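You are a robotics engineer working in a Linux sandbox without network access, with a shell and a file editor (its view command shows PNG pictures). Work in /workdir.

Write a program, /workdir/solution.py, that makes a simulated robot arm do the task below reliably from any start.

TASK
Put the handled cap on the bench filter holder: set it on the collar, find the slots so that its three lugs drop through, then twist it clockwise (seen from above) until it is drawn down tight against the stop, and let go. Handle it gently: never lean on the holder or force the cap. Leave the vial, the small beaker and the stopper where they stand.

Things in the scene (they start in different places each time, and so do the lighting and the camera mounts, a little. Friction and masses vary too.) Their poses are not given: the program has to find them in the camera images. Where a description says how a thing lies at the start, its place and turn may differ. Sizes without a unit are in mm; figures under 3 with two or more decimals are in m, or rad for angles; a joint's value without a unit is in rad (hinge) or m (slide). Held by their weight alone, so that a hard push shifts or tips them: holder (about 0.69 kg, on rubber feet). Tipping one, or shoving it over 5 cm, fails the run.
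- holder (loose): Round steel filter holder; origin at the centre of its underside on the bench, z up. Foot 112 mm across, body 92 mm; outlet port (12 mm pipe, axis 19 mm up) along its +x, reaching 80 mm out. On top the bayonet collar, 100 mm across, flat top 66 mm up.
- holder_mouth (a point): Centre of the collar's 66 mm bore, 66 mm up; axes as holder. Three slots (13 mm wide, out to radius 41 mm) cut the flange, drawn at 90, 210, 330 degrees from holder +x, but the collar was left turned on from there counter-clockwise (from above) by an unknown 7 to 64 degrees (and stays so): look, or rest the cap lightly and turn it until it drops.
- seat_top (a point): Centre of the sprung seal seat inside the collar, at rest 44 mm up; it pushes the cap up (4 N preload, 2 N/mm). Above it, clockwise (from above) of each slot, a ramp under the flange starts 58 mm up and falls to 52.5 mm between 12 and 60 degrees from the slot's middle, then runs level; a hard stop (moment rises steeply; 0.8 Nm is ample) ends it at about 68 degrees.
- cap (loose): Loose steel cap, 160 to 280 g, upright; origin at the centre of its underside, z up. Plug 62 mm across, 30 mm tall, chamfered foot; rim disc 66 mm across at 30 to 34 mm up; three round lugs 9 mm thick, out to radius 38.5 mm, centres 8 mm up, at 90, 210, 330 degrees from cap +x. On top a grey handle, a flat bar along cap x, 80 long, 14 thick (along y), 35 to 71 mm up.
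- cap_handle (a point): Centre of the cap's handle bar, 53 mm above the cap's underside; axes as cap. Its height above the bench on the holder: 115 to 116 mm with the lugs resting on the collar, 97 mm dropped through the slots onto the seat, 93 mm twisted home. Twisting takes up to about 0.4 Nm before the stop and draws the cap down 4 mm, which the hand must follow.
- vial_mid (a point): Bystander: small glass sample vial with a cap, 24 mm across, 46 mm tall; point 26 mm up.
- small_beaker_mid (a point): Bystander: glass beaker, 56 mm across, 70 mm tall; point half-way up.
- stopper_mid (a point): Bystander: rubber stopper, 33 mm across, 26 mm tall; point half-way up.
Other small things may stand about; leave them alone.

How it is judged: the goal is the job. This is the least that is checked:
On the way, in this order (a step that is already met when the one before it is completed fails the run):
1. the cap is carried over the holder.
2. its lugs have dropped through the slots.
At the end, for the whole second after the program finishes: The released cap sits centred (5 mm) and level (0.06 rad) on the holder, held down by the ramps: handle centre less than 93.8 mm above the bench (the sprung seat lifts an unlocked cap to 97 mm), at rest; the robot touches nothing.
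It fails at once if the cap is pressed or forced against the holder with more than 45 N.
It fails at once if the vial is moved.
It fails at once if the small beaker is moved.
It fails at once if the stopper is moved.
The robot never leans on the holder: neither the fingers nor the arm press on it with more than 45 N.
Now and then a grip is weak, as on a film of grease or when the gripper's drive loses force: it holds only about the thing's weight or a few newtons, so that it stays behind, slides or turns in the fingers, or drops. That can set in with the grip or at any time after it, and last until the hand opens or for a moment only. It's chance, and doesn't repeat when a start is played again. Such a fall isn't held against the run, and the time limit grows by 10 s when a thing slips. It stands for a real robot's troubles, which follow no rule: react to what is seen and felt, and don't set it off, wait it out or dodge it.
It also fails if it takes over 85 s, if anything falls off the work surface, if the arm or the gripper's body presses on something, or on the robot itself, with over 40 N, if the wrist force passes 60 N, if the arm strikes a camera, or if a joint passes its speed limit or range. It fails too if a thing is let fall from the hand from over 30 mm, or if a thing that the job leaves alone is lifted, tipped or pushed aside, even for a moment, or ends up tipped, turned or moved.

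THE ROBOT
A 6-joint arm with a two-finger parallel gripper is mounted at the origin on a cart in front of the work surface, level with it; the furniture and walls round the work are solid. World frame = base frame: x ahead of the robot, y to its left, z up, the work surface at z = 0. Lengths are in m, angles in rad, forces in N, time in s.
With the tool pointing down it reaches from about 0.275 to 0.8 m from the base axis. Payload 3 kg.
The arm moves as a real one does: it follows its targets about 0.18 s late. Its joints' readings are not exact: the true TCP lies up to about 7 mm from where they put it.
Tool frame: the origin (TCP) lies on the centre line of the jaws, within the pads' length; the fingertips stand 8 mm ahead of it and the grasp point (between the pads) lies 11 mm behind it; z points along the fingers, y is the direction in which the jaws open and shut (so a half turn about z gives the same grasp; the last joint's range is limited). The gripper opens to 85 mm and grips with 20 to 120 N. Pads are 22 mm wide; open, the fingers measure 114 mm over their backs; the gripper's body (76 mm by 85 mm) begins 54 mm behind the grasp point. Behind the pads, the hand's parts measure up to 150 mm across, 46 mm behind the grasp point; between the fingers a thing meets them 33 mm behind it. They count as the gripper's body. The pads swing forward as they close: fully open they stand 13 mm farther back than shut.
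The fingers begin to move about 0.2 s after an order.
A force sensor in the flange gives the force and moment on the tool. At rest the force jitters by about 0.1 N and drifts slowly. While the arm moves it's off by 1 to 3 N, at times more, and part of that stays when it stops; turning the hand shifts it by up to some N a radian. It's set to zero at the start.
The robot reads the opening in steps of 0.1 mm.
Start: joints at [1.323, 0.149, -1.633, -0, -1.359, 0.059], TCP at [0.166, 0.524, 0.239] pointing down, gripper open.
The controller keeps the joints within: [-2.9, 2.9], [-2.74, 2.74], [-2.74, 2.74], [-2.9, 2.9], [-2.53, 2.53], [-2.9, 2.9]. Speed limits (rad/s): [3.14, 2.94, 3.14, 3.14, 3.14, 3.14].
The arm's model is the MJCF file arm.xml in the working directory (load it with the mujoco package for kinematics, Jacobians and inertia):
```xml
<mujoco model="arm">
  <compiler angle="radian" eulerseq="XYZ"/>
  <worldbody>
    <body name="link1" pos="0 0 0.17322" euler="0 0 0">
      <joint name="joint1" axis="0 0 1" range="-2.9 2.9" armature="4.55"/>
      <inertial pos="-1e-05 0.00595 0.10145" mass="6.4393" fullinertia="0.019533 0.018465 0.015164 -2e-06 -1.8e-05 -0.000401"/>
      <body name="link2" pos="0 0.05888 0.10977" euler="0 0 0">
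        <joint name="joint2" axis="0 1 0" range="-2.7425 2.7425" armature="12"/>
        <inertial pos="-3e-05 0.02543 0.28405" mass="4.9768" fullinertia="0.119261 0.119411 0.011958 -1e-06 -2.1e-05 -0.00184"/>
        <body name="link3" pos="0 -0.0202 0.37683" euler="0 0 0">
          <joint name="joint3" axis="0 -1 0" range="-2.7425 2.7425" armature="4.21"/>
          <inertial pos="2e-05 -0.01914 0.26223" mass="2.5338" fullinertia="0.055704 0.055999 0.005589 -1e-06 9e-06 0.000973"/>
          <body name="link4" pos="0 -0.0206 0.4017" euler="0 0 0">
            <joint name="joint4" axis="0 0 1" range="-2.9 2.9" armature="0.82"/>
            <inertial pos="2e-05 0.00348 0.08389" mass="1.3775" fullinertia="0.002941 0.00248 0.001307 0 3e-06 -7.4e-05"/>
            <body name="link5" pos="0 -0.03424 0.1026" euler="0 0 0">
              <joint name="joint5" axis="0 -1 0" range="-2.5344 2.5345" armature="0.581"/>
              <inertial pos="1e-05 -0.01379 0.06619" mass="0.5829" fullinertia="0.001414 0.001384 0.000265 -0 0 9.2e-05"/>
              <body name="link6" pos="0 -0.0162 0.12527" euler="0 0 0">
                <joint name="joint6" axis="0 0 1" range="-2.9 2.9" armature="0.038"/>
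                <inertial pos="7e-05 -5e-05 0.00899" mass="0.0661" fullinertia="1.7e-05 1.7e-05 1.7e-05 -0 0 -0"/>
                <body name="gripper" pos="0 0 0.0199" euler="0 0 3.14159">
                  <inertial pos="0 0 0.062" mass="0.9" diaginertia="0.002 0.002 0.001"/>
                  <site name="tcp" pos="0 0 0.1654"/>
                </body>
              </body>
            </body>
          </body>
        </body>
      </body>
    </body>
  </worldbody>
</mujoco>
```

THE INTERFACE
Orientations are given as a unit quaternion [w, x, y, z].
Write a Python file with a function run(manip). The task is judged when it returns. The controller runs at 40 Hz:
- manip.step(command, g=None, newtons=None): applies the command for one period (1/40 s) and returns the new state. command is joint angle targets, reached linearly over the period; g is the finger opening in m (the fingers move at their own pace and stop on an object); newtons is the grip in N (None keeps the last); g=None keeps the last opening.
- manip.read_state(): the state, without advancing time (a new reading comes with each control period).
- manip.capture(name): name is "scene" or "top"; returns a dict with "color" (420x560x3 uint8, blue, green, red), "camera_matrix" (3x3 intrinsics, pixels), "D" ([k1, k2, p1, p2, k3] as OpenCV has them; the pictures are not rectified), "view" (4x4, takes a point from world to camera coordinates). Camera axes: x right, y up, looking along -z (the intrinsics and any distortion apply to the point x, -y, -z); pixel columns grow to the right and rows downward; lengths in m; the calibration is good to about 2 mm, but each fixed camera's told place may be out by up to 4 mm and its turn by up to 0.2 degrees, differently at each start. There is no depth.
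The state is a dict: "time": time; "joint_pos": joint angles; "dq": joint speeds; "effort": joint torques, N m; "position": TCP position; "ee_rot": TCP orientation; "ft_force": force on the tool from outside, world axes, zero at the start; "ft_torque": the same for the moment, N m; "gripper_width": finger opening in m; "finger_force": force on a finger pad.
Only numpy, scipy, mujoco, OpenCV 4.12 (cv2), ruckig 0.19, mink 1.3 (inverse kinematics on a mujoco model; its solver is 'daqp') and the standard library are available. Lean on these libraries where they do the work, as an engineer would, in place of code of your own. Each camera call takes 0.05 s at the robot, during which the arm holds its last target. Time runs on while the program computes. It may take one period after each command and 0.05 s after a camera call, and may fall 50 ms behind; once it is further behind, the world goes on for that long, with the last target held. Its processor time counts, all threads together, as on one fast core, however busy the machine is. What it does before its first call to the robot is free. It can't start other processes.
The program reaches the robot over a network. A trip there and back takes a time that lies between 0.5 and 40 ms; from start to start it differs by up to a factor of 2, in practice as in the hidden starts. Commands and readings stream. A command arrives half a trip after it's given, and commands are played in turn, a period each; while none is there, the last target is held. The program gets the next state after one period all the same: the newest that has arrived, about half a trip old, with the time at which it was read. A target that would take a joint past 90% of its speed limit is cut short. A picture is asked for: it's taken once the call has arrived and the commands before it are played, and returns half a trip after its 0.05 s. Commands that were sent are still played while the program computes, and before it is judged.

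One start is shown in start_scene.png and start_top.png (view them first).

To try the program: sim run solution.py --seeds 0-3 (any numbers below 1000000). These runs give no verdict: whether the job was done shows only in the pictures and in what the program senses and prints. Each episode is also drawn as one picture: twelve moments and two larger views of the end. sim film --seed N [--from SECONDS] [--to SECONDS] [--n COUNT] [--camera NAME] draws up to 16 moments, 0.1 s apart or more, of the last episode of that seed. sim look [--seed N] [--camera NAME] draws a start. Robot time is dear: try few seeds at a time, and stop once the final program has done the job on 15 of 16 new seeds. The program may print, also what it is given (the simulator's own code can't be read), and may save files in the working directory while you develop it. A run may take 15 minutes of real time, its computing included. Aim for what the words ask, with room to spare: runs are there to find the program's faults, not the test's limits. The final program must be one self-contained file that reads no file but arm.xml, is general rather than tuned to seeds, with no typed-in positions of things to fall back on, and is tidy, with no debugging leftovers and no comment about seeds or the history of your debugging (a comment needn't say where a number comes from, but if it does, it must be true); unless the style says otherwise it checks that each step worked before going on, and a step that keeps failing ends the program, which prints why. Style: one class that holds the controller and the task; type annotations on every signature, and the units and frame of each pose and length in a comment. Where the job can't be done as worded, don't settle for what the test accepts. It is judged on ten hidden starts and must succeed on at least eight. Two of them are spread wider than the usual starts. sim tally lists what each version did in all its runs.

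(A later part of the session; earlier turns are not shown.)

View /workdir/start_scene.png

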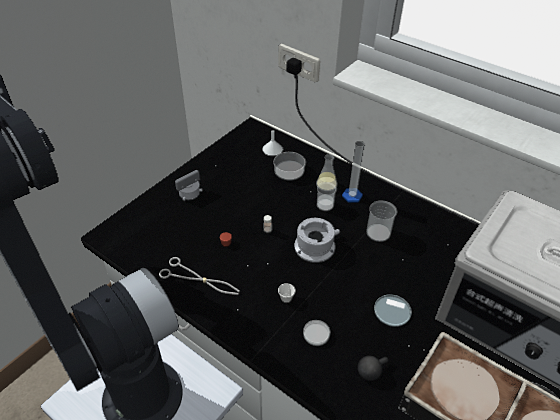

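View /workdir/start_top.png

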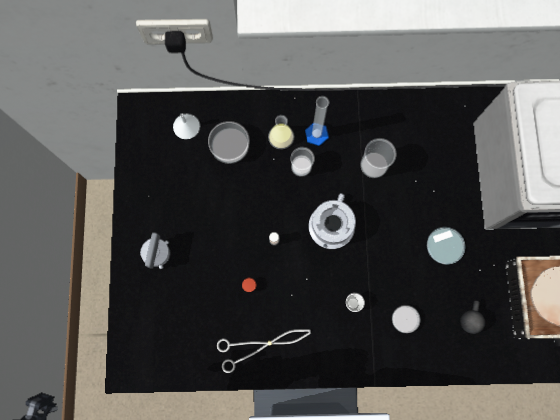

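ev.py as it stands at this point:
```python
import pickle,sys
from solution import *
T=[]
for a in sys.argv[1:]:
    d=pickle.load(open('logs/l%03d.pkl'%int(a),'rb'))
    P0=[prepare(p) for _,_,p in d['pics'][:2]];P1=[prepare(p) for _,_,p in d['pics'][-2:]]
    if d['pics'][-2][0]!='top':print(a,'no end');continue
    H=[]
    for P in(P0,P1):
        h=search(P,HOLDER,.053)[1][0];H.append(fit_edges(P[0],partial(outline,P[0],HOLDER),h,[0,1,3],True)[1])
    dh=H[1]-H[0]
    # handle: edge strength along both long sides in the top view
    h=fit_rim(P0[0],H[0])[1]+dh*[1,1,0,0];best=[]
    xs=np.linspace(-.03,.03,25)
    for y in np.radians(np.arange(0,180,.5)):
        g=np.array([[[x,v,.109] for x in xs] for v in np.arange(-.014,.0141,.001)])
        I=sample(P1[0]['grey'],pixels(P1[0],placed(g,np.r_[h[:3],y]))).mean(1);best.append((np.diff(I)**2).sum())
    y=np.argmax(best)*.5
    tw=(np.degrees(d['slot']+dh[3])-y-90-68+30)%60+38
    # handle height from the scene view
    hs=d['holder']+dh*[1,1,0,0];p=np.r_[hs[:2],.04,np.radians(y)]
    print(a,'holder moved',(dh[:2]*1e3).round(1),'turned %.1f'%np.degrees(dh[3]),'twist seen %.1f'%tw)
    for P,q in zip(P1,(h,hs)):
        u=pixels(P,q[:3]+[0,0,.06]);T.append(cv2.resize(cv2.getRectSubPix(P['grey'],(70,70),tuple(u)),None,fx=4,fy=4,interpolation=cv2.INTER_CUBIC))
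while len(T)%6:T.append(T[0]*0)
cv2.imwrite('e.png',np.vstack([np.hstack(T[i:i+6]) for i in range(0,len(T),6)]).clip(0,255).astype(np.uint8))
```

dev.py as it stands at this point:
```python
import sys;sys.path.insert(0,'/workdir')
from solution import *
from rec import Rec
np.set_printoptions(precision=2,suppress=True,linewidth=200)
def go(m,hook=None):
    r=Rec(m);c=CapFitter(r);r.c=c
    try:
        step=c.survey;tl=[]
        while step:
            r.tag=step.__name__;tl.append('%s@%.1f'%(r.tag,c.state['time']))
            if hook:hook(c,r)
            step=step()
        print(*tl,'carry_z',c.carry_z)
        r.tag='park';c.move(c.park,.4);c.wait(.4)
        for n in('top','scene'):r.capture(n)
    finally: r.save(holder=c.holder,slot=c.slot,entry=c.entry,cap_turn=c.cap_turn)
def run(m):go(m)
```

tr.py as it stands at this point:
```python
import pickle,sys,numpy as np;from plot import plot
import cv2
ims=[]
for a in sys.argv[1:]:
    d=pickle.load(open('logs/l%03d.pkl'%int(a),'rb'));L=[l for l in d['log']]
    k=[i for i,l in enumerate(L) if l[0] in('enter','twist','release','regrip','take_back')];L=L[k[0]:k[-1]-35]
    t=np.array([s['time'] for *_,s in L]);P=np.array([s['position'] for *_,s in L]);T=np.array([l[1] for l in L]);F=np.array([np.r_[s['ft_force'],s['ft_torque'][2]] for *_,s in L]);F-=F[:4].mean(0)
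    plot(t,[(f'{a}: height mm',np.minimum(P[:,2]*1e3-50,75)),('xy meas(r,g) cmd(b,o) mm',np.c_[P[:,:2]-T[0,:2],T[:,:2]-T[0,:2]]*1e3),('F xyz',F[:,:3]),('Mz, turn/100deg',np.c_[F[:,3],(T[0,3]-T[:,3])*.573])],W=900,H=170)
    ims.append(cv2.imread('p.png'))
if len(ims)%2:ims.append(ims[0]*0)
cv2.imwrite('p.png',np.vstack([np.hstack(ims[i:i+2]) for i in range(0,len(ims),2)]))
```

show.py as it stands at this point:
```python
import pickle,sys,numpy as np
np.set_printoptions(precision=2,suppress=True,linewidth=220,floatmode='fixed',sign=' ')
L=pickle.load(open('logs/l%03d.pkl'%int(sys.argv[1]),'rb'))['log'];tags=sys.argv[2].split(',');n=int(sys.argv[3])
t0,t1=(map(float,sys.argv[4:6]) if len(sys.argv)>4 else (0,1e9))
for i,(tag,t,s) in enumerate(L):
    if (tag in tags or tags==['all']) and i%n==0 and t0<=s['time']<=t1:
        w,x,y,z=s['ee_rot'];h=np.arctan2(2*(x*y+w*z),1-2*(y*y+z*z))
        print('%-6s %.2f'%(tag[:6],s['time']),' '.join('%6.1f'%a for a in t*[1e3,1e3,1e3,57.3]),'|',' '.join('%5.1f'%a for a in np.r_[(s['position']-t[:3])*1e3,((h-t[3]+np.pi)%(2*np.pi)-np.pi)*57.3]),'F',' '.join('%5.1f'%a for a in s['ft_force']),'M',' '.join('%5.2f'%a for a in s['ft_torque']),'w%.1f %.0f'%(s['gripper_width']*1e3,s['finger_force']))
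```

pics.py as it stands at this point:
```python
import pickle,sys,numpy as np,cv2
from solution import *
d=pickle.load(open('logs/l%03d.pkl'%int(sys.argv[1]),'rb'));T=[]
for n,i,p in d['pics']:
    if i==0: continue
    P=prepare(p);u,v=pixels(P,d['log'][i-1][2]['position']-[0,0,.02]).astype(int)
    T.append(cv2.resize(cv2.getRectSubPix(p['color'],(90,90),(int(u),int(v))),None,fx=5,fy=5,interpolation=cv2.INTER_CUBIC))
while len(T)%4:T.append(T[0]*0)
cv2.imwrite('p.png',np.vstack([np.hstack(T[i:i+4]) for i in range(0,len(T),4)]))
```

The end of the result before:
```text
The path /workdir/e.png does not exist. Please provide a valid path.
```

```bash
cd /workdir; python ev.py 2 6 7 8 9
cat > f1.py <<'E'
import sys;sys.path.insert(0,'/workdir')
from dev import *
def run(m):
    done=[]
    def hook(c,r):
        if r.tag=='hop' and not done:
            done.append(1);rng=np.random.default_rng(int(c.holder[0]*1e5));a=rng.uniform(0,6.28)
            mode=int(c.holder[1]*1e5)%2
            d=np.r_[np.cos(a)*.0035,np.sin(a)*.0035,0,np.radians(2)] if mode else np.r_[np.cos(a)*.0015,np.sin(a)*.0015,0,np.radians(rng.choice([-8,8]))]
            c.entry+=d;print('INJECT',d*[1e3,1e3,0,57.3])
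    go(m,hook)
E
sim run f1.py --seeds 7-10 | grep -v 'DBG sight\|drawn'; python tr.py 10 11 12 13
```

View /workdir/e.png

View /workdir/p.png

```text
2 holder moved [ 0. -0.] turned -0.2 twist seen 69.3
6 holder moved [ 0.2 -0.3] turned -1.3 twist seen 65.2
7 holder moved [ 0.1 -0.2] turned -0.2 twist seen 64.8
8 holder moved [0.  0.1] turned -0.2 twist seen 67.8
9 holder moved [ 0.1 -0.1] turned -1.8 twist seen 69.2
seed 7: ran (47.18 s, 2.46 s of it while the program computed)
  peaks (forces smoothed over 0.04 s; joint_speed as a share of its limit): {'wrist_N': 16.67, 'joint_speed': 0.47}
  printed:
    DBG slid -0.0 off -1.1 misfit 0.1
    INJECT [0.52 1.41 0.   8.  ]
    Stop felt at 41.7 s: 0.48 N m after 71.5 degrees, handle centre about 92.9 mm up.
    Done at 43.7 s.
    survey@0.0 pick@0.0 carry@8.1 centre_grip@10.1 aim@20.1 hop@21.4 enter@24.0 twist@35.1 release@41.7 carry_z 0.04
    log 11
seed 8: ran (46.4 s, 2.27 s of it while the program computed)
  peaks (forces smoothed over 0.04 s; joint_speed as a share of its limit): {'wrist_N': 12.11, 'joint_speed': 0.47}
  printed:
    DBG slid 0.5 off 3.5 misfit 0.0
    INJECT [-2.18 -2.74  0.    2.  ]
    Stop felt at 40.2 s: 0.51 N m after 69.4 degrees, handle centre about 92.8 mm up.
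    Done at 42.3 s.
    survey@0.0 pick@0.0 carry@8.1 centre_grip@10.9 aim@20.0 hop@21.2 enter@23.8 twist@33.9 release@40.2 carry_z 0.04
    log 10
seed 9: ran (51.87 s, 2.11 s of it while the program computed)
  peaks (forces smoothed over 0.04 s; joint_speed as a share of its limit): {'wrist_N': 13.33, 'joint_speed': 0.47}
  printed:
    DBG slid -0.0 off 2.5 misfit 0.1
    INJECT [ 1.49 -0.13  0.    8.  ]
    Stop felt at 46.3 s: 0.62 N m after 69.7 degrees, handle centre about 93.4 mm up.
    Done at 48.4 s.
    survey@0.0 pick@0.0 carry@8.1 centre_grip@11.9 aim@21.9 hop@23.2 enter@26.0 twist@40.0 release@46.3 carry_z 0.04
    log 12
seed 10: ran (73.24 s, 4.42 s of it while the program computed)
  peaks (forces smoothed over 0.04 s; joint_speed as a share of its limit): {'wrist_N': 17.48, 'joint_speed': 0.47}
  printed:
    DBG slid 7.6 off -5.2 misfit 0.5
    20.1 s, centre_grip: the cap slid in the fingers.
    25.8 s, centre_grip: the cap is not in the hand.
    DBG slid -0.3 off -7.3 misfit 0.3
    INJECT [-2.73  2.19  0.    2.  ]
    Stop felt at 66.8 s: 0.62 N m after 68.5 degrees, handle centre about 92.2 mm up.
    Done at 68.9 s.
    survey@0.0 pick@0.0 carry@7.6 centre_grip@11.2 centre_grip@20.1 withdraw@25.8 survey@29.9 pick@29.9 carry@38.1 centre_grip@40.5 aim@49.5 hop@50.8 enter@53.3 twist@60.8 release@66.8 carry_z 0.04
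    log 13
4 run
```

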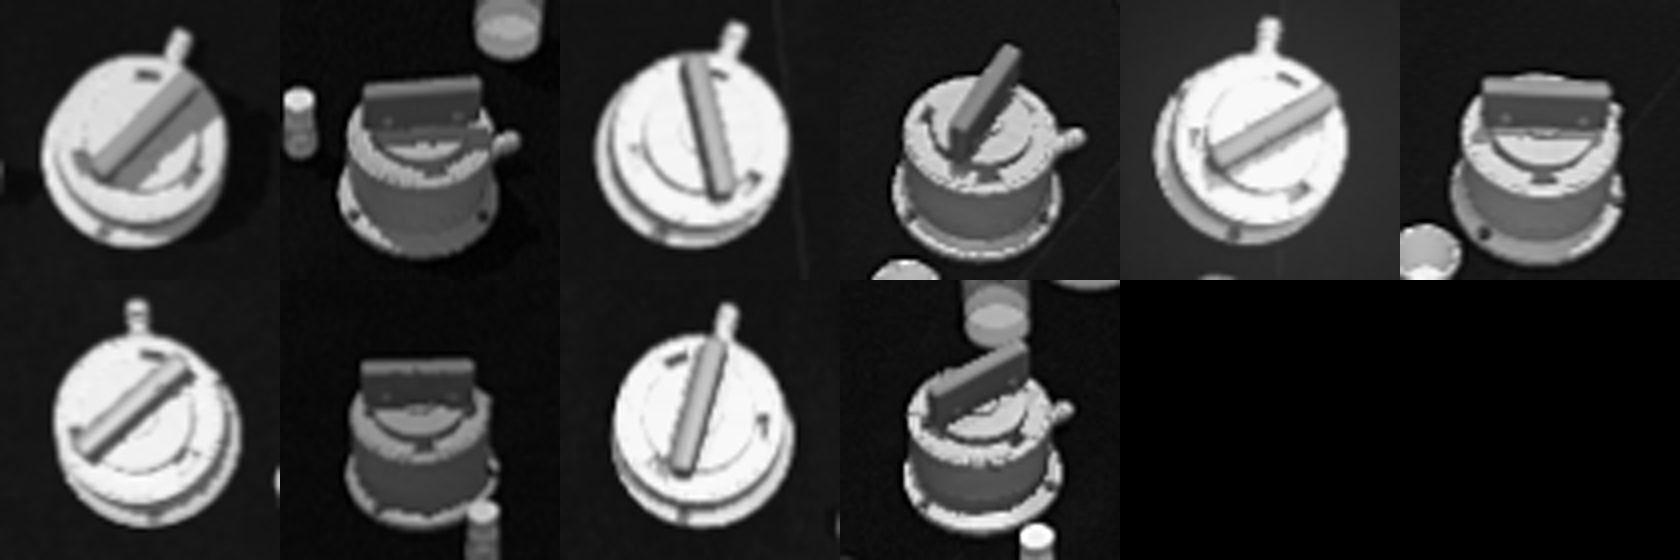

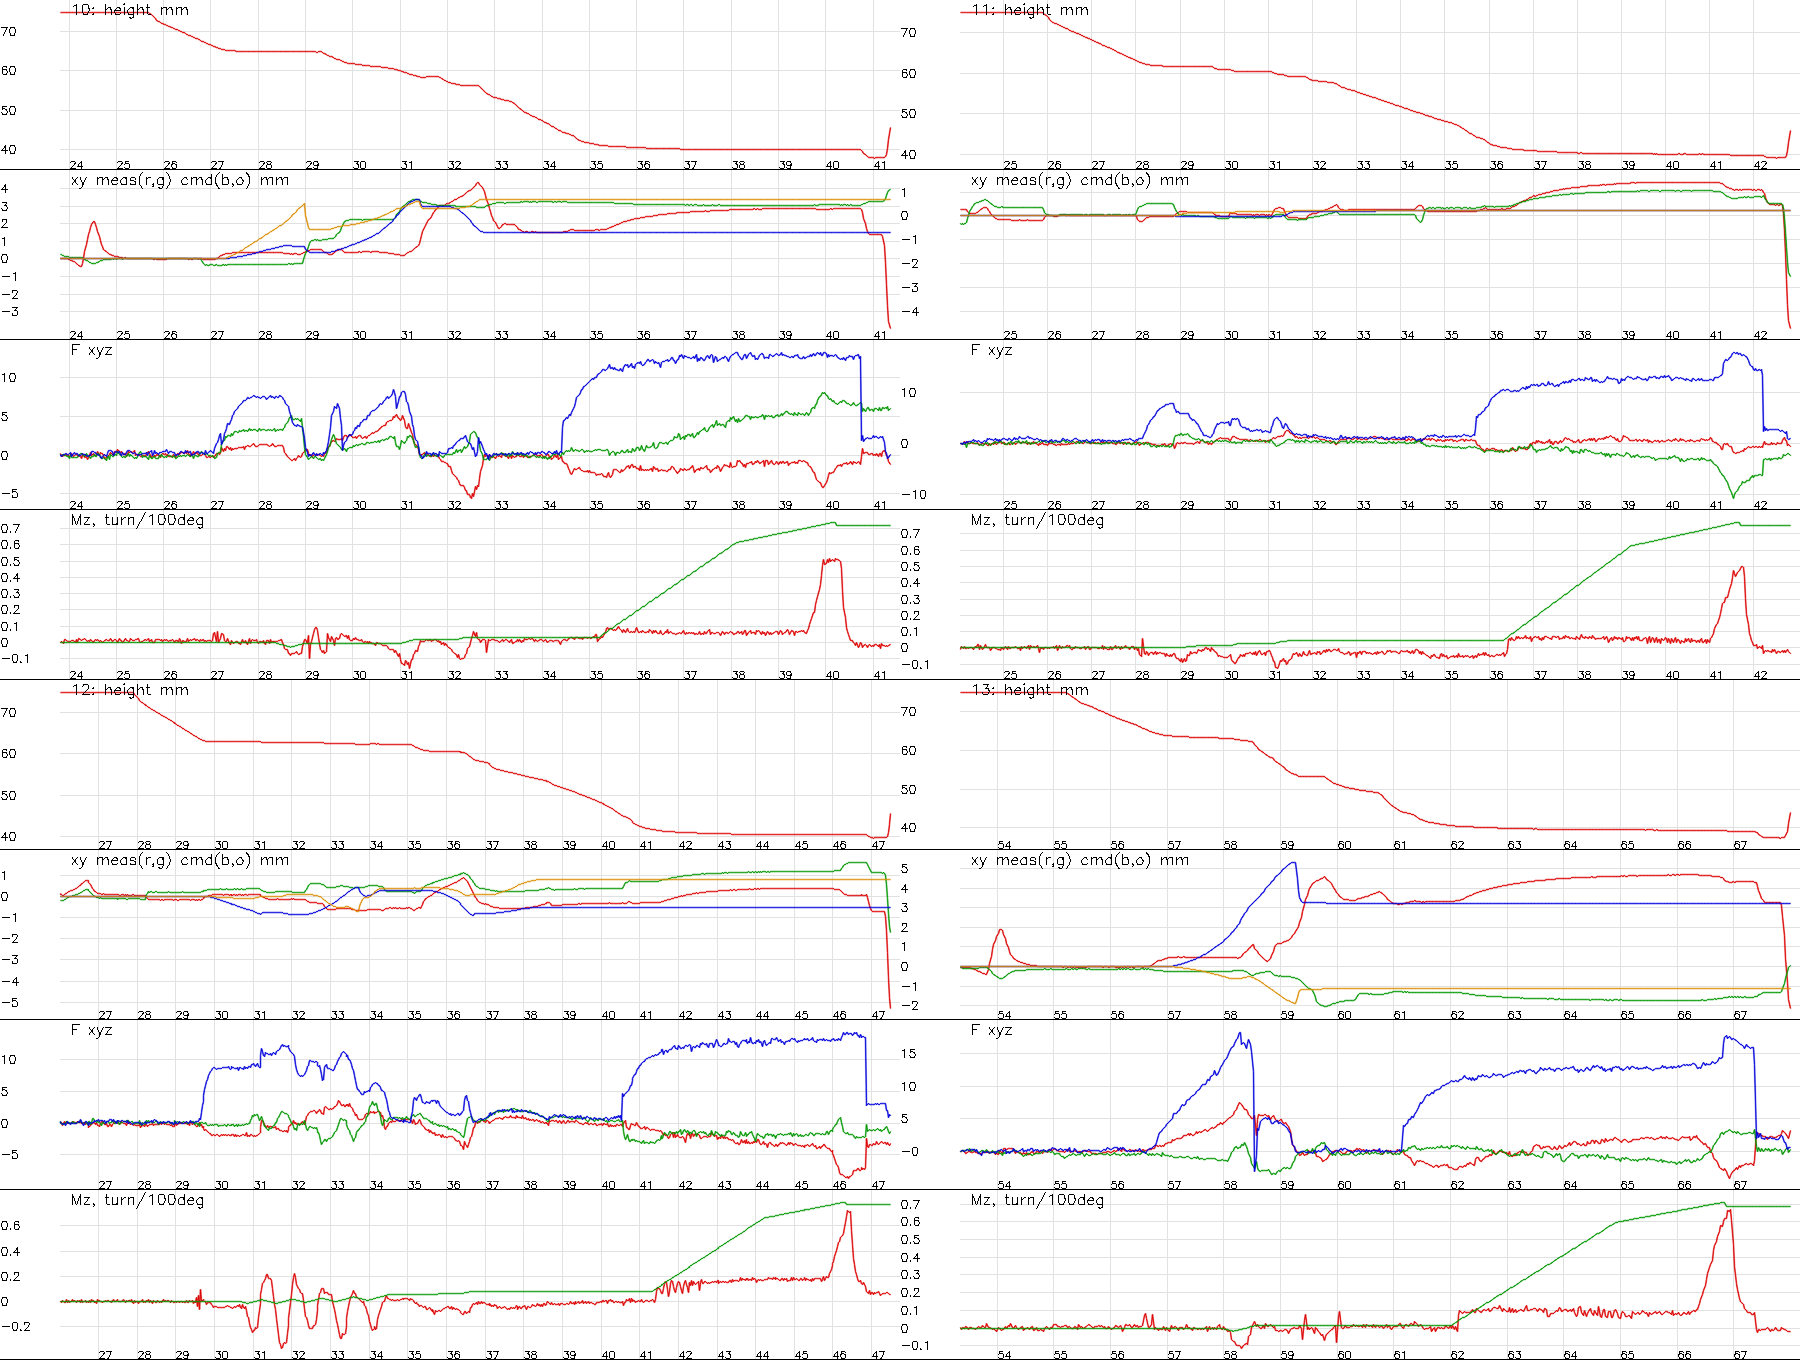

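```bash
cd /workdir; python show.py 13 all 6 8 27 | cut -c1-135; python pics.py 13
```

View /workdir/p.png

```text
carry  8.02  491.2  249.6   87.4   67.3 |  -2.2  -1.2 -34.9  -0.0 F  -0.2  -0.4  -4.1 M  0.03  0.02  0.01 w12.3 88
carry  8.17  491.2  249.6  117.4   67.3 |  -4.5  -2.6 -43.1   0.0 F  -0.5   1.0  -2.1 M  0.02 -0.01 -0.01 w12.3 88
carry  8.32  491.2  249.6  145.8   67.3 |  -2.5  -1.4 -40.7  -0.0 F  -0.1   0.5  -1.1 M  0.03 -0.02  0.00 w12.3 88
carry  8.47  491.2  249.6  162.1   67.3 |  -2.2  -1.3 -28.6  -0.0 F   0.2  -0.0  -1.6 M  0.02  0.00 -0.00 w12.3 88
carry  8.62  491.2  249.6  165.0   67.3 |  -1.4  -0.8 -10.7  -0.0 F  -0.7   0.1  -0.4 M -0.02  0.01 -0.01 w13.6 22
carry  8.77  491.2  249.6  165.0   67.3 |  -0.5  -0.3  -2.7  -0.0 F  -0.4  -0.1  -2.2 M  0.01 -0.02 -0.01 w11.9 92
carry  8.92  491.4  247.9  165.0   66.9 |  -0.7   1.3  -1.5   0.4 F  -0.5   0.0  -2.6 M  0.01  0.00 -0.01 w11.9 92
carry  9.07  492.7  234.3  165.0   63.2 |  -1.3  14.0  -0.4   3.9 F  -0.4   0.1  -2.3 M  0.04  0.02  0.00 w11.9 92
carry  9.22  495.3  207.1  165.0   55.8 |  -0.0  31.8   3.3   8.1 F   0.3   1.4  -2.0 M  0.10 -0.02 -0.00 w11.9 92
carry  9.37  498.2  177.1  165.0   47.6 |  -1.5  37.8   3.2  10.0 F  -0.5   1.0  -2.4 M  0.02  0.01  0.03 w11.9 92
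carry  9.52  501.1  147.1  165.0   39.4 |  -2.2  38.4   3.3  10.3 F  -0.8   1.0  -1.4 M -0.01  0.00  0.00 w11.9 92
carry  9.67  503.9  117.1  165.0   31.2 |  -2.5  38.3   3.4  10.4 F   0.2   2.0  -1.6 M -0.04  0.01  0.00 w11.9 92
carry  9.82  506.8   87.1  165.0   23.0 |  -2.3  38.3   3.5  10.4 F  -1.0   1.3  -1.7 M -0.02 -0.00  0.00 w11.9 92
carry  9.97  509.7   57.1  165.0   14.8 |  -2.3  38.3   3.6  10.4 F  -0.0   1.6  -2.4 M -0.04  0.01  0.01 w11.9 92
carry  10.12  512.6   27.1  165.0    6.6 |  -2.2  38.3   3.6  10.4 F   0.3   1.7  -1.6 M -0.03  0.01  0.01 w11.9 92
carry  10.27  515.4   -2.9  165.0   -1.6 |  -2.4  38.2   3.7  10.4 F  -0.2   0.8  -1.0 M -0.04  0.02  0.01 w11.9 92
carry  10.42  518.3  -32.9  165.0   -9.8 |  -4.1  38.0   3.6  10.4 F   2.9   1.0  -2.7 M -0.04  0.02  0.01 w11.9 92
carry  10.57  521.2  -62.6  165.0  -18.0 |  -5.4  37.8   4.1  10.3 F   2.5   1.1  -2.9 M -0.05  0.03 -0.00 w11.9 92
carry  10.72  523.3  -84.7  165.0  -24.0 |  -4.1  30.3   4.5   8.3 F   1.8   1.2  -2.4 M -0.07  0.04 -0.01 w11.9 92
carry  10.87  524.0  -91.8  165.0  -26.0 |  -2.2  13.4   4.3   3.8 F   0.9   1.2  -2.1 M -0.10  0.05 -0.02 w11.9 92
carry  11.02  524.0  -92.0  165.0  -26.0 |  -1.0   2.3   3.4   0.8 F   2.6   1.6  -2.6 M -0.09  0.04 -0.02 w11.9 92
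carry  11.17  524.0  -92.0  165.0  -26.0 |  -0.9   0.5   1.3   0.2 F   2.8   1.9  -1.7 M -0.06  0.04 -0.03 w11.9 92
centre 11.32  524.0  -92.0  164.6  -26.0 |  -0.8   0.4   0.8   0.1 F   2.5   1.4  -1.8 M -0.05  0.05 -0.00 w11.9 92
centre 11.47  524.0  -92.0  156.5  -26.0 |  -0.6   0.4   8.4   0.0 F   2.5   1.6  -1.7 M -0.05  0.08 -0.02 w11.9 92
centre 11.62  524.0  -92.0  141.6  -26.0 |   3.2  -0.0  19.9   0.0 F   3.1   0.7  -0.7 M -0.05  0.02 -0.02 w11.9 92
centre 11.77  524.0  -92.0  126.6  -26.0 |   2.8   0.0  20.9   0.0 F   2.7   1.7  -1.7 M -0.04  0.07 -0.01 w11.9 92
centre 11.92  524.0  -92.0  111.6  -26.0 |   0.8   0.2  19.0   0.0 F   2.2   1.0  -1.8 M -0.04  0.06 -0.02 w11.9 92
centre 12.07  524.0  -92.0   97.0  -26.0 |   0.4  -0.2  18.3  -0.0 F   2.6   2.3  -2.0 M -0.06  0.07 -0.02 w11.9 92
centre 12.22  524.0  -92.0   90.2  -26.0 |   0.1  -0.4  10.5  -0.0 F   3.4   0.4  -1.6 M -0.03  0.06 -0.00 w11.9 92
centre 12.37  524.0  -92.0   90.0  -26.0 |  -0.4  -0.3   1.5  -0.0 F   3.1   1.4  -1.7 M -0.04  0.07  0.01 w11.9 92
centre 12.52  524.0  -92.0   90.0  -26.0 |  -0.0  -0.4   0.3  -0.0 F   2.7   1.2  -1.2 M -0.04  0.06 -0.01 w11.9 92
centre 12.67  524.0  -92.0   90.0  -26.0 |   0.2  -0.4   0.3  -0.0 F   2.7   1.4  -1.6 M -0.03  0.06 -0.01 w11.9 92
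centre 12.88  524.0  -92.0   90.0  -26.0 |   0.2  -0.4   0.3  -0.0 F   2.5   1.4  -1.1 M -0.05  0.06 -0.01 w11.9 92
centre 13.03  524.0  -92.0   90.0  -24.7 |   0.2  -0.4   0.3  -1.3 F   2.4   1.3  -1.5 M -0.04  0.07  0.01 w11.9 92
centre 13.18  524.0  -92.0   90.0  -18.9 |  -0.2  -0.3  -0.1  -6.0 F   2.4   1.7  -1.6 M -0.04  0.08  0.00 w11.9 92
centre 13.33  524.0  -92.0   90.0   -8.1 |  -0.5  -0.3  -0.3 -11.8 F   2.6   1.3  -2.0 M -0.03  0.05 -0.01 w11.9 92
centre 13.48  524.0  -92.0   90.0    4.7 |  -0.4  -0.3  -0.2 -15.2 F   2.5   1.1  -1.6 M -0.05  0.06  0.01 w11.9 92
centre 13.63  524.0  -92.0   90.0   17.6 |  -0.5  -0.3  -0.3 -16.1 F   1.6   1.1  -1.3 M -0.02  0.03  0.00 w11.9 92
centre 13.78  524.0  -92.0   90.0   29.9 |  -0.4  -0.3  -0.3 -15.7 F   0.9   0.8  -1.6 M -0.05  0.02  0.01 w11.9 92
centre 13.93  524.0  -92.0   90.0   38.4 |  -0.5  -0.3  -0.3 -12.0 F   0.7   1.2  -1.8 M -0.04  0.03  0.02 w11.9 92
centre 14.08  524.0  -92.0   90.0   41.8 |  -0.5  -0.3  -0.3  -6.2 F   0.1   0.6  -2.0 M -0.01  0.00  0.02 w11.9 92
centre 14.23  524.0  -92.0   90.0   42.0 |  -0.4  -0.3  -0.3  -1.8 F   0.7   0.8  -2.2 M -0.01 -0.01  0.03 w11.9 92
centre 14.38  524.0  -92.0   90.0   42.0 |  -0.4  -0.3  -0.3  -0.4 F  -0.0   1.3  -1.6 M -0.03 -0.01  0.00 w11.9 92
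centre 14.53  524.0  -92.0   90.0   42.0 |  -0.5  -0.3  -0.3  -0.1 F   0.2   1.0  -1.7 M -0.01 -0.01  0.02 w11.9 92
centre 14.68  524.0  -92.0   90.0   42.0 |  -0.4  -0.3  -0.3  -0.1 F   0.2   1.1  -1.6 M -0.02 -0.01  0.01 w11.9 92
centre 14.90  524.0  -92.0   89.1   42.0 |  -0.4  -0.3   0.7  -0.0 F   0.4   1.1  -1.8 M -0.02 -0.01  0.01 w11.9 92
centre 15.05  524.0  -92.0   87.3   42.0 |  -0.3  -0.3   2.0  -0.0 F   0.4   1.2  -1.6 M -0.01 -0.01  0.01 w11.9 92
centre 15.20  524.0  -92.0   85.5   42.0 |   0.3  -0.4   2.3  -0.0 F   0.3   1.2  -1.6 M -0.01 -0.00  0.02 w11.9 92
centre 15.35  524.0  -92.0   83.7   42.0 |   0.9  -0.5   2.9  -0.0 F   0.6   1.0  -1.3 M -0.02 -0.04  0.01 w11.9 92
centre 15.50  524.0  -92.0   81.9   42.0 |   0.1  -0.4   2.3  -0.0 F   0.4   1.2  -1.9 M -0.01  0.02  0.02 w11.9 92
centre 15.65  524.0  -92.0   80.1   42.0 |   0.0  -0.3   2.2  -0.0 F   0.7   0.9  -1.7 M -0.01  0.01  0.02 w11.9 92
centre 15.80  524.0  -92.0   78.3   42.0 |  -0.0  -0.4   2.3  -0.0 F   0.7   0.8  -1.9 M -0.01  0.00  0.01 w11.9 92
centre 15.95  524.0  -92.0   76.5   42.0 |  -0.0  -0.3   2.2  -0.0 F   0.5   0.8  -1.7 M -0.02  0.00  0.02 w11.9 92
centre 16.10  524.0  -92.0   74.7   42.0 |  -0.1  -0.4   2.2  -0.0 F   0.6   0.6  -1.4 M -0.02  0.00  0.03 w11.9 92
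centre 16.25  524.0  -92.0   72.9   42.0 |  -0.1  -0.4   2.2  -0.0 F   0.6   0.7  -1.5 M -0.02  0.01  0.02 w11.9 92
centre 16.40  524.0  -92.0   71.1   42.0 |  -0.1  -0.4   2.2  -0.0 F   0.6   0.9  -1.6 M -0.01  0.00  0.02 w11.9 92
centre 16.55  524.0  -92.0   69.3   42.0 |  -0.1  -0.4   2.2  -0.0 F   0.6   1.0  -1.5 M -0.01 -0.01  0.02 w11.9 92
centre 16.70  524.0  -92.0   67.5   42.0 |  -0.1  -0.4   2.2  -0.0 F   0.3   1.1  -1.3 M -0.02 -0.01  0.02 w11.9 92
centre 16.85  524.0  -92.0   65.7   42.0 |  -0.1  -0.4   2.2  -0.0 F   0.1   0.9  -1.0 M -0.04 -0.00  0.01 w11.9 92
centre 17.00  524.0  -92.0   63.9   42.0 |  -0.1  -0.4   2.2  -0.0 F   0.5   0.8  -1.7 M -0.02  0.01  0.01 w11.9 92
centre 17.15  524.0  -92.0   62.1   42.0 |  -0.1  -0.4   2.2  -0.0 F   0.1   0.8  -1.3 M -0.02  0.00 -0.00 w11.9 92
centre 17.30  524.0  -92.0   60.3   42.0 |   0.0   0.2   2.2   0.0 F   0.1   1.1  -1.6 M -0.01  0.00  0.01 w11.9 92
centre 17.45  524.0  -92.0   58.5   42.0 |   0.1   0.3   2.2   0.0 F   0.7   0.6  -1.7 M -0.01  0.01  0.00 w11.9 92
centre 17.60  524.0  -92.0   56.7   42.0 |   0.1   0.4   2.2   0.0 F   0.3   0.5  -2.1 M  0.00  0.01  0.01 w11.9 92
centre 17.75  524.1  -91.8   57.2   42.0 |   0.3   0.1   0.4   0.0 F   0.7   4.9  13.5 M  0.74  0.24 -0.07 w11.9 94
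centre 17.90  524.2  -91.6   58.3   42.0 |   0.3   0.0  -0.7  -0.0 F   0.2   6.0  15.2 M  0.86  0.36 -0.09 w11.9 94
centre 18.05  524.2  -91.6   58.4   42.0 |   0.3   0.0  -0.8   0.0 F   0.5   5.7  15.2 M  0.88  0.36 -0.08 w11.9 94
centre 18.20  524.2  -91.6   58.4   42.0 |   0.2  -0.0  -0.9   0.0 F   1.0   0.7   0.6 M  0.01 -0.02  0.02 w19.0 0
centre 18.35  524.2  -91.6   58.3   42.0 |   0.2  -0.0  -0.9  -0.0 F   0.6   1.0   0.2 M -0.03  0.00  0.01 w39.6 0
centre 18.50  524.3  -91.6   54.8   42.0 |   0.1  -0.1   2.6   0.0 F   0.5   0.8   0.0 M -0.01  0.02  0.01 w40.0 0
centre 18.65  524.5  -91.6   50.1   42.0 |  -0.4  -0.0   6.6   0.0 F   0.1   0.8   0.4 M -0.03  0.03  0.01 w40.0 0
centre 18.80  524.5  -91.6   50.0   42.0 |   0.3  -0.1   2.2   0.0 F   0.4   0.6  -0.6 M -0.02 -0.00  0.01 w40.0 0
centre 18.95  524.5  -91.6   50.0   42.0 |  -0.4  -0.0   0.1   0.0 F   0.1   0.8   0.4 M -0.03  0.01  0.01 w40.0 0
centre 19.10  524.5  -91.6   50.0   42.0 |  -0.1  -0.1   0.1   0.0 F   0.0   1.1   0.2 M -0.04  0.00  0.01 w40.0 0
centre 19.25  524.5  -91.6   50.0   42.0 |  -0.0  -0.1   0.1   0.0 F   0.0   0.8   0.4 M -0.03  0.01  0.01 w40.0 0
centre 19.40  524.5  -91.6   50.0   42.0 |   0.0  -0.1   0.1   0.0 F   0.1   0.8   0.4 M -0.03  0.00  0.00 w40.0 0
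centre 19.55  524.5  -91.6   50.0   42.0 |   0.0  -0.1   0.1   0.0 F   0.1   0.8   0.3 M -0.03 -0.01  0.01 w33.7 0
centre 19.70  524.5  -91.6   50.0   42.0 |   0.0  -0.1   0.1   0.0 F  -0.0   0.9   0.3 M -0.02 -0.01  0.01 w24.6 0
centre 19.85  524.5  -91.6   50.0   42.0 |   0.1  -0.1   0.1  -0.0 F   0.1   0.8   0.4 M -0.03 -0.00  0.00 w15.7 0
centre 20.00  524.5  -91.6   50.0   42.0 |   0.1  -0.0   0.2  -0.0 F  -3.1   3.8  14.6 M  0.51  0.58  0.00 w12.4 89
centre 20.15  524.5  -91.6   50.4   42.0 |   0.1  -0.1  -0.2  -0.0 F   0.6   1.3  -0.9 M -0.01 -0.08  0.02 w12.8 68
centre 20.30  524.5  -91.6   58.5   42.0 |   0.1  -0.1  -8.4  -0.0 F   0.7   0.9  -0.2 M -0.02 -0.10  0.01 w13.8 11
centre 20.45  524.5  -91.6   73.4   42.0 |  -1.5   0.1 -22.1  -0.0 F   1.4  -0.6  -1.1 M -0.16 -0.17  0.01 w13.8 10
centre 20.60  524.5  -91.6   86.7   42.0 |  -4.8   0.5 -23.0  -0.0 F  -0.3   0.7  -1.4 M -0.01  0.02  0.00 w13.8 7
centre 20.75  524.5  -91.6   90.0   42.0 |  -1.4   0.3  -8.5   0.0 F   1.2   0.6  -1.3 M  0.02 -0.01  0.01 w4.5 0
centre 20.90  524.5  -91.6   90.0   41.5 |   0.1   0.4  -1.1   0.5 F   0.4   0.5  -0.2 M  0.01  0.02  0.02 w0.0 0
centre 21.05  524.5  -91.6   90.0   37.4 |  -0.3   0.5  -0.6   4.1 F   0.6   1.1  -0.4 M -0.00  0.03  0.02 w0.0 0
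centre 21.20  524.5  -91.6   90.0   28.1 |  -0.2   0.5  -0.4   9.8 F   0.1   0.3  -0.5 M -0.00  0.00  0.01 w0.0 0
centre 21.35  524.5  -91.6   90.0   15.6 |  -0.2   0.5  -0.4  14.4 F   0.6   1.3   0.2 M  0.00  0.01  0.02 w0.0 0
centre 21.50  524.5  -91.6   90.0    2.7 |  -0.2   0.5  -0.4  15.8 F   1.6   1.6  -1.7 M -0.01  0.01  0.00 w0.0 0
centre 21.65  524.5  -91.6   90.0  -10.1 |  -0.2   0.5  -0.4  15.9 F   0.6   1.6  -0.9 M -0.00  0.02  0.01 w0.0 0
centre 21.80  524.5  -91.6   90.0  -20.1 |  -0.2   0.5  -0.4  13.4 F   2.3   2.1  -1.7 M -0.01  0.03  0.02 w0.0 0
centre 21.95  524.5  -91.6   90.0  -25.2 |  -0.2   0.5  -0.4   8.0 F   2.6   0.6  -0.1 M -0.03  0.04  0.02 w0.0 0
centre 22.10  524.5  -91.6   90.0  -26.0 |  -0.2   0.5  -0.4   2.7 F   2.2   1.1  -0.3 M -0.03  0.04 -0.00 w0.0 0
centre 22.25  524.5  -91.6   90.0  -26.0 |  -0.2   0.5  -0.4   0.6 F   2.6   1.2  -0.3 M -0.03  0.04 -0.00 w0.0 0
centre 22.40  524.5  -91.6   90.0  -26.0 |  -0.2   0.5  -0.4   0.1 F   2.5   1.4  -0.6 M -0.02  0.05 -0.02 w0.0 0
centre 22.55  524.5  -91.6   90.0  -26.0 |  -0.2   0.5  -0.4   0.0 F   2.6   1.4  -0.5 M -0.02  0.04 -0.00 w0.0 0
centre 22.77  524.5  -91.6   90.0  -25.9 |   0.4   0.4   0.0  -0.1 F   2.7   1.5  -0.5 M -0.01  0.04 -0.01 w0.0 0
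centre 22.93  524.5  -91.6   90.0  -23.3 |   0.5   0.4   0.1  -2.6 F   2.4   1.3  -0.4 M -0.02  0.04 -0.01 w0.0 0
centre 23.07  524.5  -91.6   90.0  -15.8 |   0.5   0.4   0.1  -7.9 F   2.9   1.6   0.2 M -0.02  0.04 -0.02 w0.0 0
centre 23.23  524.5  -91.6   90.0   -3.9 |   0.5   0.4   0.1 -13.3 F   2.2   1.4   0.3 M -0.02  0.01  0.00 w0.0 0
centre 23.38  524.5  -91.6   90.0    9.0 |   0.5   0.4   0.1 -15.6 F   1.2   1.7  -0.5 M -0.02  0.03  0.01 w0.0 0
centre 23.52  524.5  -91.6   90.0   21.9 |   0.5   0.4   0.1 -16.1 F   0.8   2.2  -0.2 M -0.00  0.03  0.02 w0.0 0
centre 23.68  524.5  -91.6   90.0   33.3 |   0.5   0.4   0.1 -14.8 F   1.8   1.8  -0.1 M  0.00  0.02  0.01 w0.0 0
centre 23.82  524.5  -91.6   90.0   40.1 |   0.5   0.4   0.1 -10.0 F   0.2   1.3  -1.1 M -0.00 -0.00  0.02 w0.0 0
centre 23.98  524.5  -91.6   90.0   42.0 |   0.5   0.4   0.1  -4.2 F   0.4   1.4  -0.8 M -0.01  0.00  0.00 w0.0 0
centre 24.12  524.5  -91.6   90.0   42.0 |   0.5   0.4   0.1  -1.0 F   0.4   0.9  -0.6 M -0.00  0.01  0.02 w0.0 0
centre 24.27  524.5  -91.6   90.0   42.0 |   0.5   0.4   0.1  -0.2 F   0.7   0.6  -0.5 M  0.01  0.01  0.01 w0.0 0
centre 24.43  524.5  -91.6   90.0   42.0 |   0.7   0.4   0.8  -0.0 F   0.3   1.0  -0.3 M -0.00  0.02  0.00 w0.0 0
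centre 24.57  524.5  -91.6   90.0   42.0 |   0.4   0.4   0.8   0.0 F   0.3   1.1  -0.5 M -0.00  0.03  0.02 w0.0 0
centre 24.73  524.5  -91.6   90.0   42.0 |   0.3   0.4   0.8   0.0 F   0.3   0.9  -0.3 M -0.01  0.01  0.01 w0.0 0
centre 24.88  524.5  -91.6   90.0   42.0 |   0.3   0.4   0.8   0.0 F   0.5   0.9  -0.5 M -0.01  0.01  0.01 w0.0 0
centre 25.02  524.5  -91.6   90.0   42.0 |   0.3   0.4   0.8   0.0 F   0.5   0.7  -0.4 M -0.01  0.00  0.02 w0.0 0
centre 25.18  524.5  -91.6   90.0   42.0 |   0.4   0.4   0.8   0.0 F   0.3   0.8  -0.0 M -0.01  0.01  0.02 w0.0 0
centre 25.32  524.5  -91.6   90.0   42.0 |   0.3   0.4   0.8   0.0 F   0.2   1.0  -0.2 M -0.00  0.01  0.02 w0.0 0
centre 25.48  524.5  -91.6   90.0   42.0 |   0.3   0.4   0.8   0.0 F   0.2   0.7  -0.1 M -0.01  0.01  0.03 w0.0 0
centre 25.62  524.5  -91.6   90.0   42.0 |   0.4   0.4   0.8   0.0 F   0.3   1.0  -0.4 M -0.01  0.01 -0.00 w0.0 0
withdr 25.84  524.5  -91.6   90.0   42.0 |   0.3   0.4   0.8   0.0 F   0.3   0.9  -0.2 M  0.00  0.01  0.02 w0.0 0
withdr 25.99  524.5  -91.6   90.0   42.0 |   0.4   0.4   0.8   0.0 F   0.3   1.1  -0.3 M -0.02 -0.00  0.01 w0.0 0
withdr 26.14  524.5  -91.6   90.0   42.0 |   0.4   0.4   0.8   0.0 F   0.2   0.8  -0.1 M -0.02  0.00  0.01 w14.5 0
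withdr 26.29  524.5  -91.6   90.0   42.0 |   0.3   0.4   0.8   0.0 F   0.2   1.0   0.0 M -0.01  0.01  0.03 w37.1 0
withdr 26.44  524.5  -91.6   92.8   42.0 |   0.3   0.4  -2.0   0.0 F   0.2   1.0  -0.4 M  0.00  0.01 -0.00 w40.0 0
withdr 26.59  524.5  -91.6  109.1   42.0 |   0.3   0.4 -18.3   0.0 F   0.8   0.6  -0.8 M -0.02 -0.04  0.02 w40.0 0
withdr 26.74  524.5  -91.6  137.4   42.0 |  -3.5   0.8 -36.9   0.0 F   0.3   0.8  -1.1 M  0.00  0.03  0.01 w40.0 0
withdr 26.89  524.5  -91.6  166.6   42.0 |  -1.1   0.6 -38.1   0.0 F   1.6   0.0  -0.9 M  0.01 -0.00  0.02 w40.0 0
```

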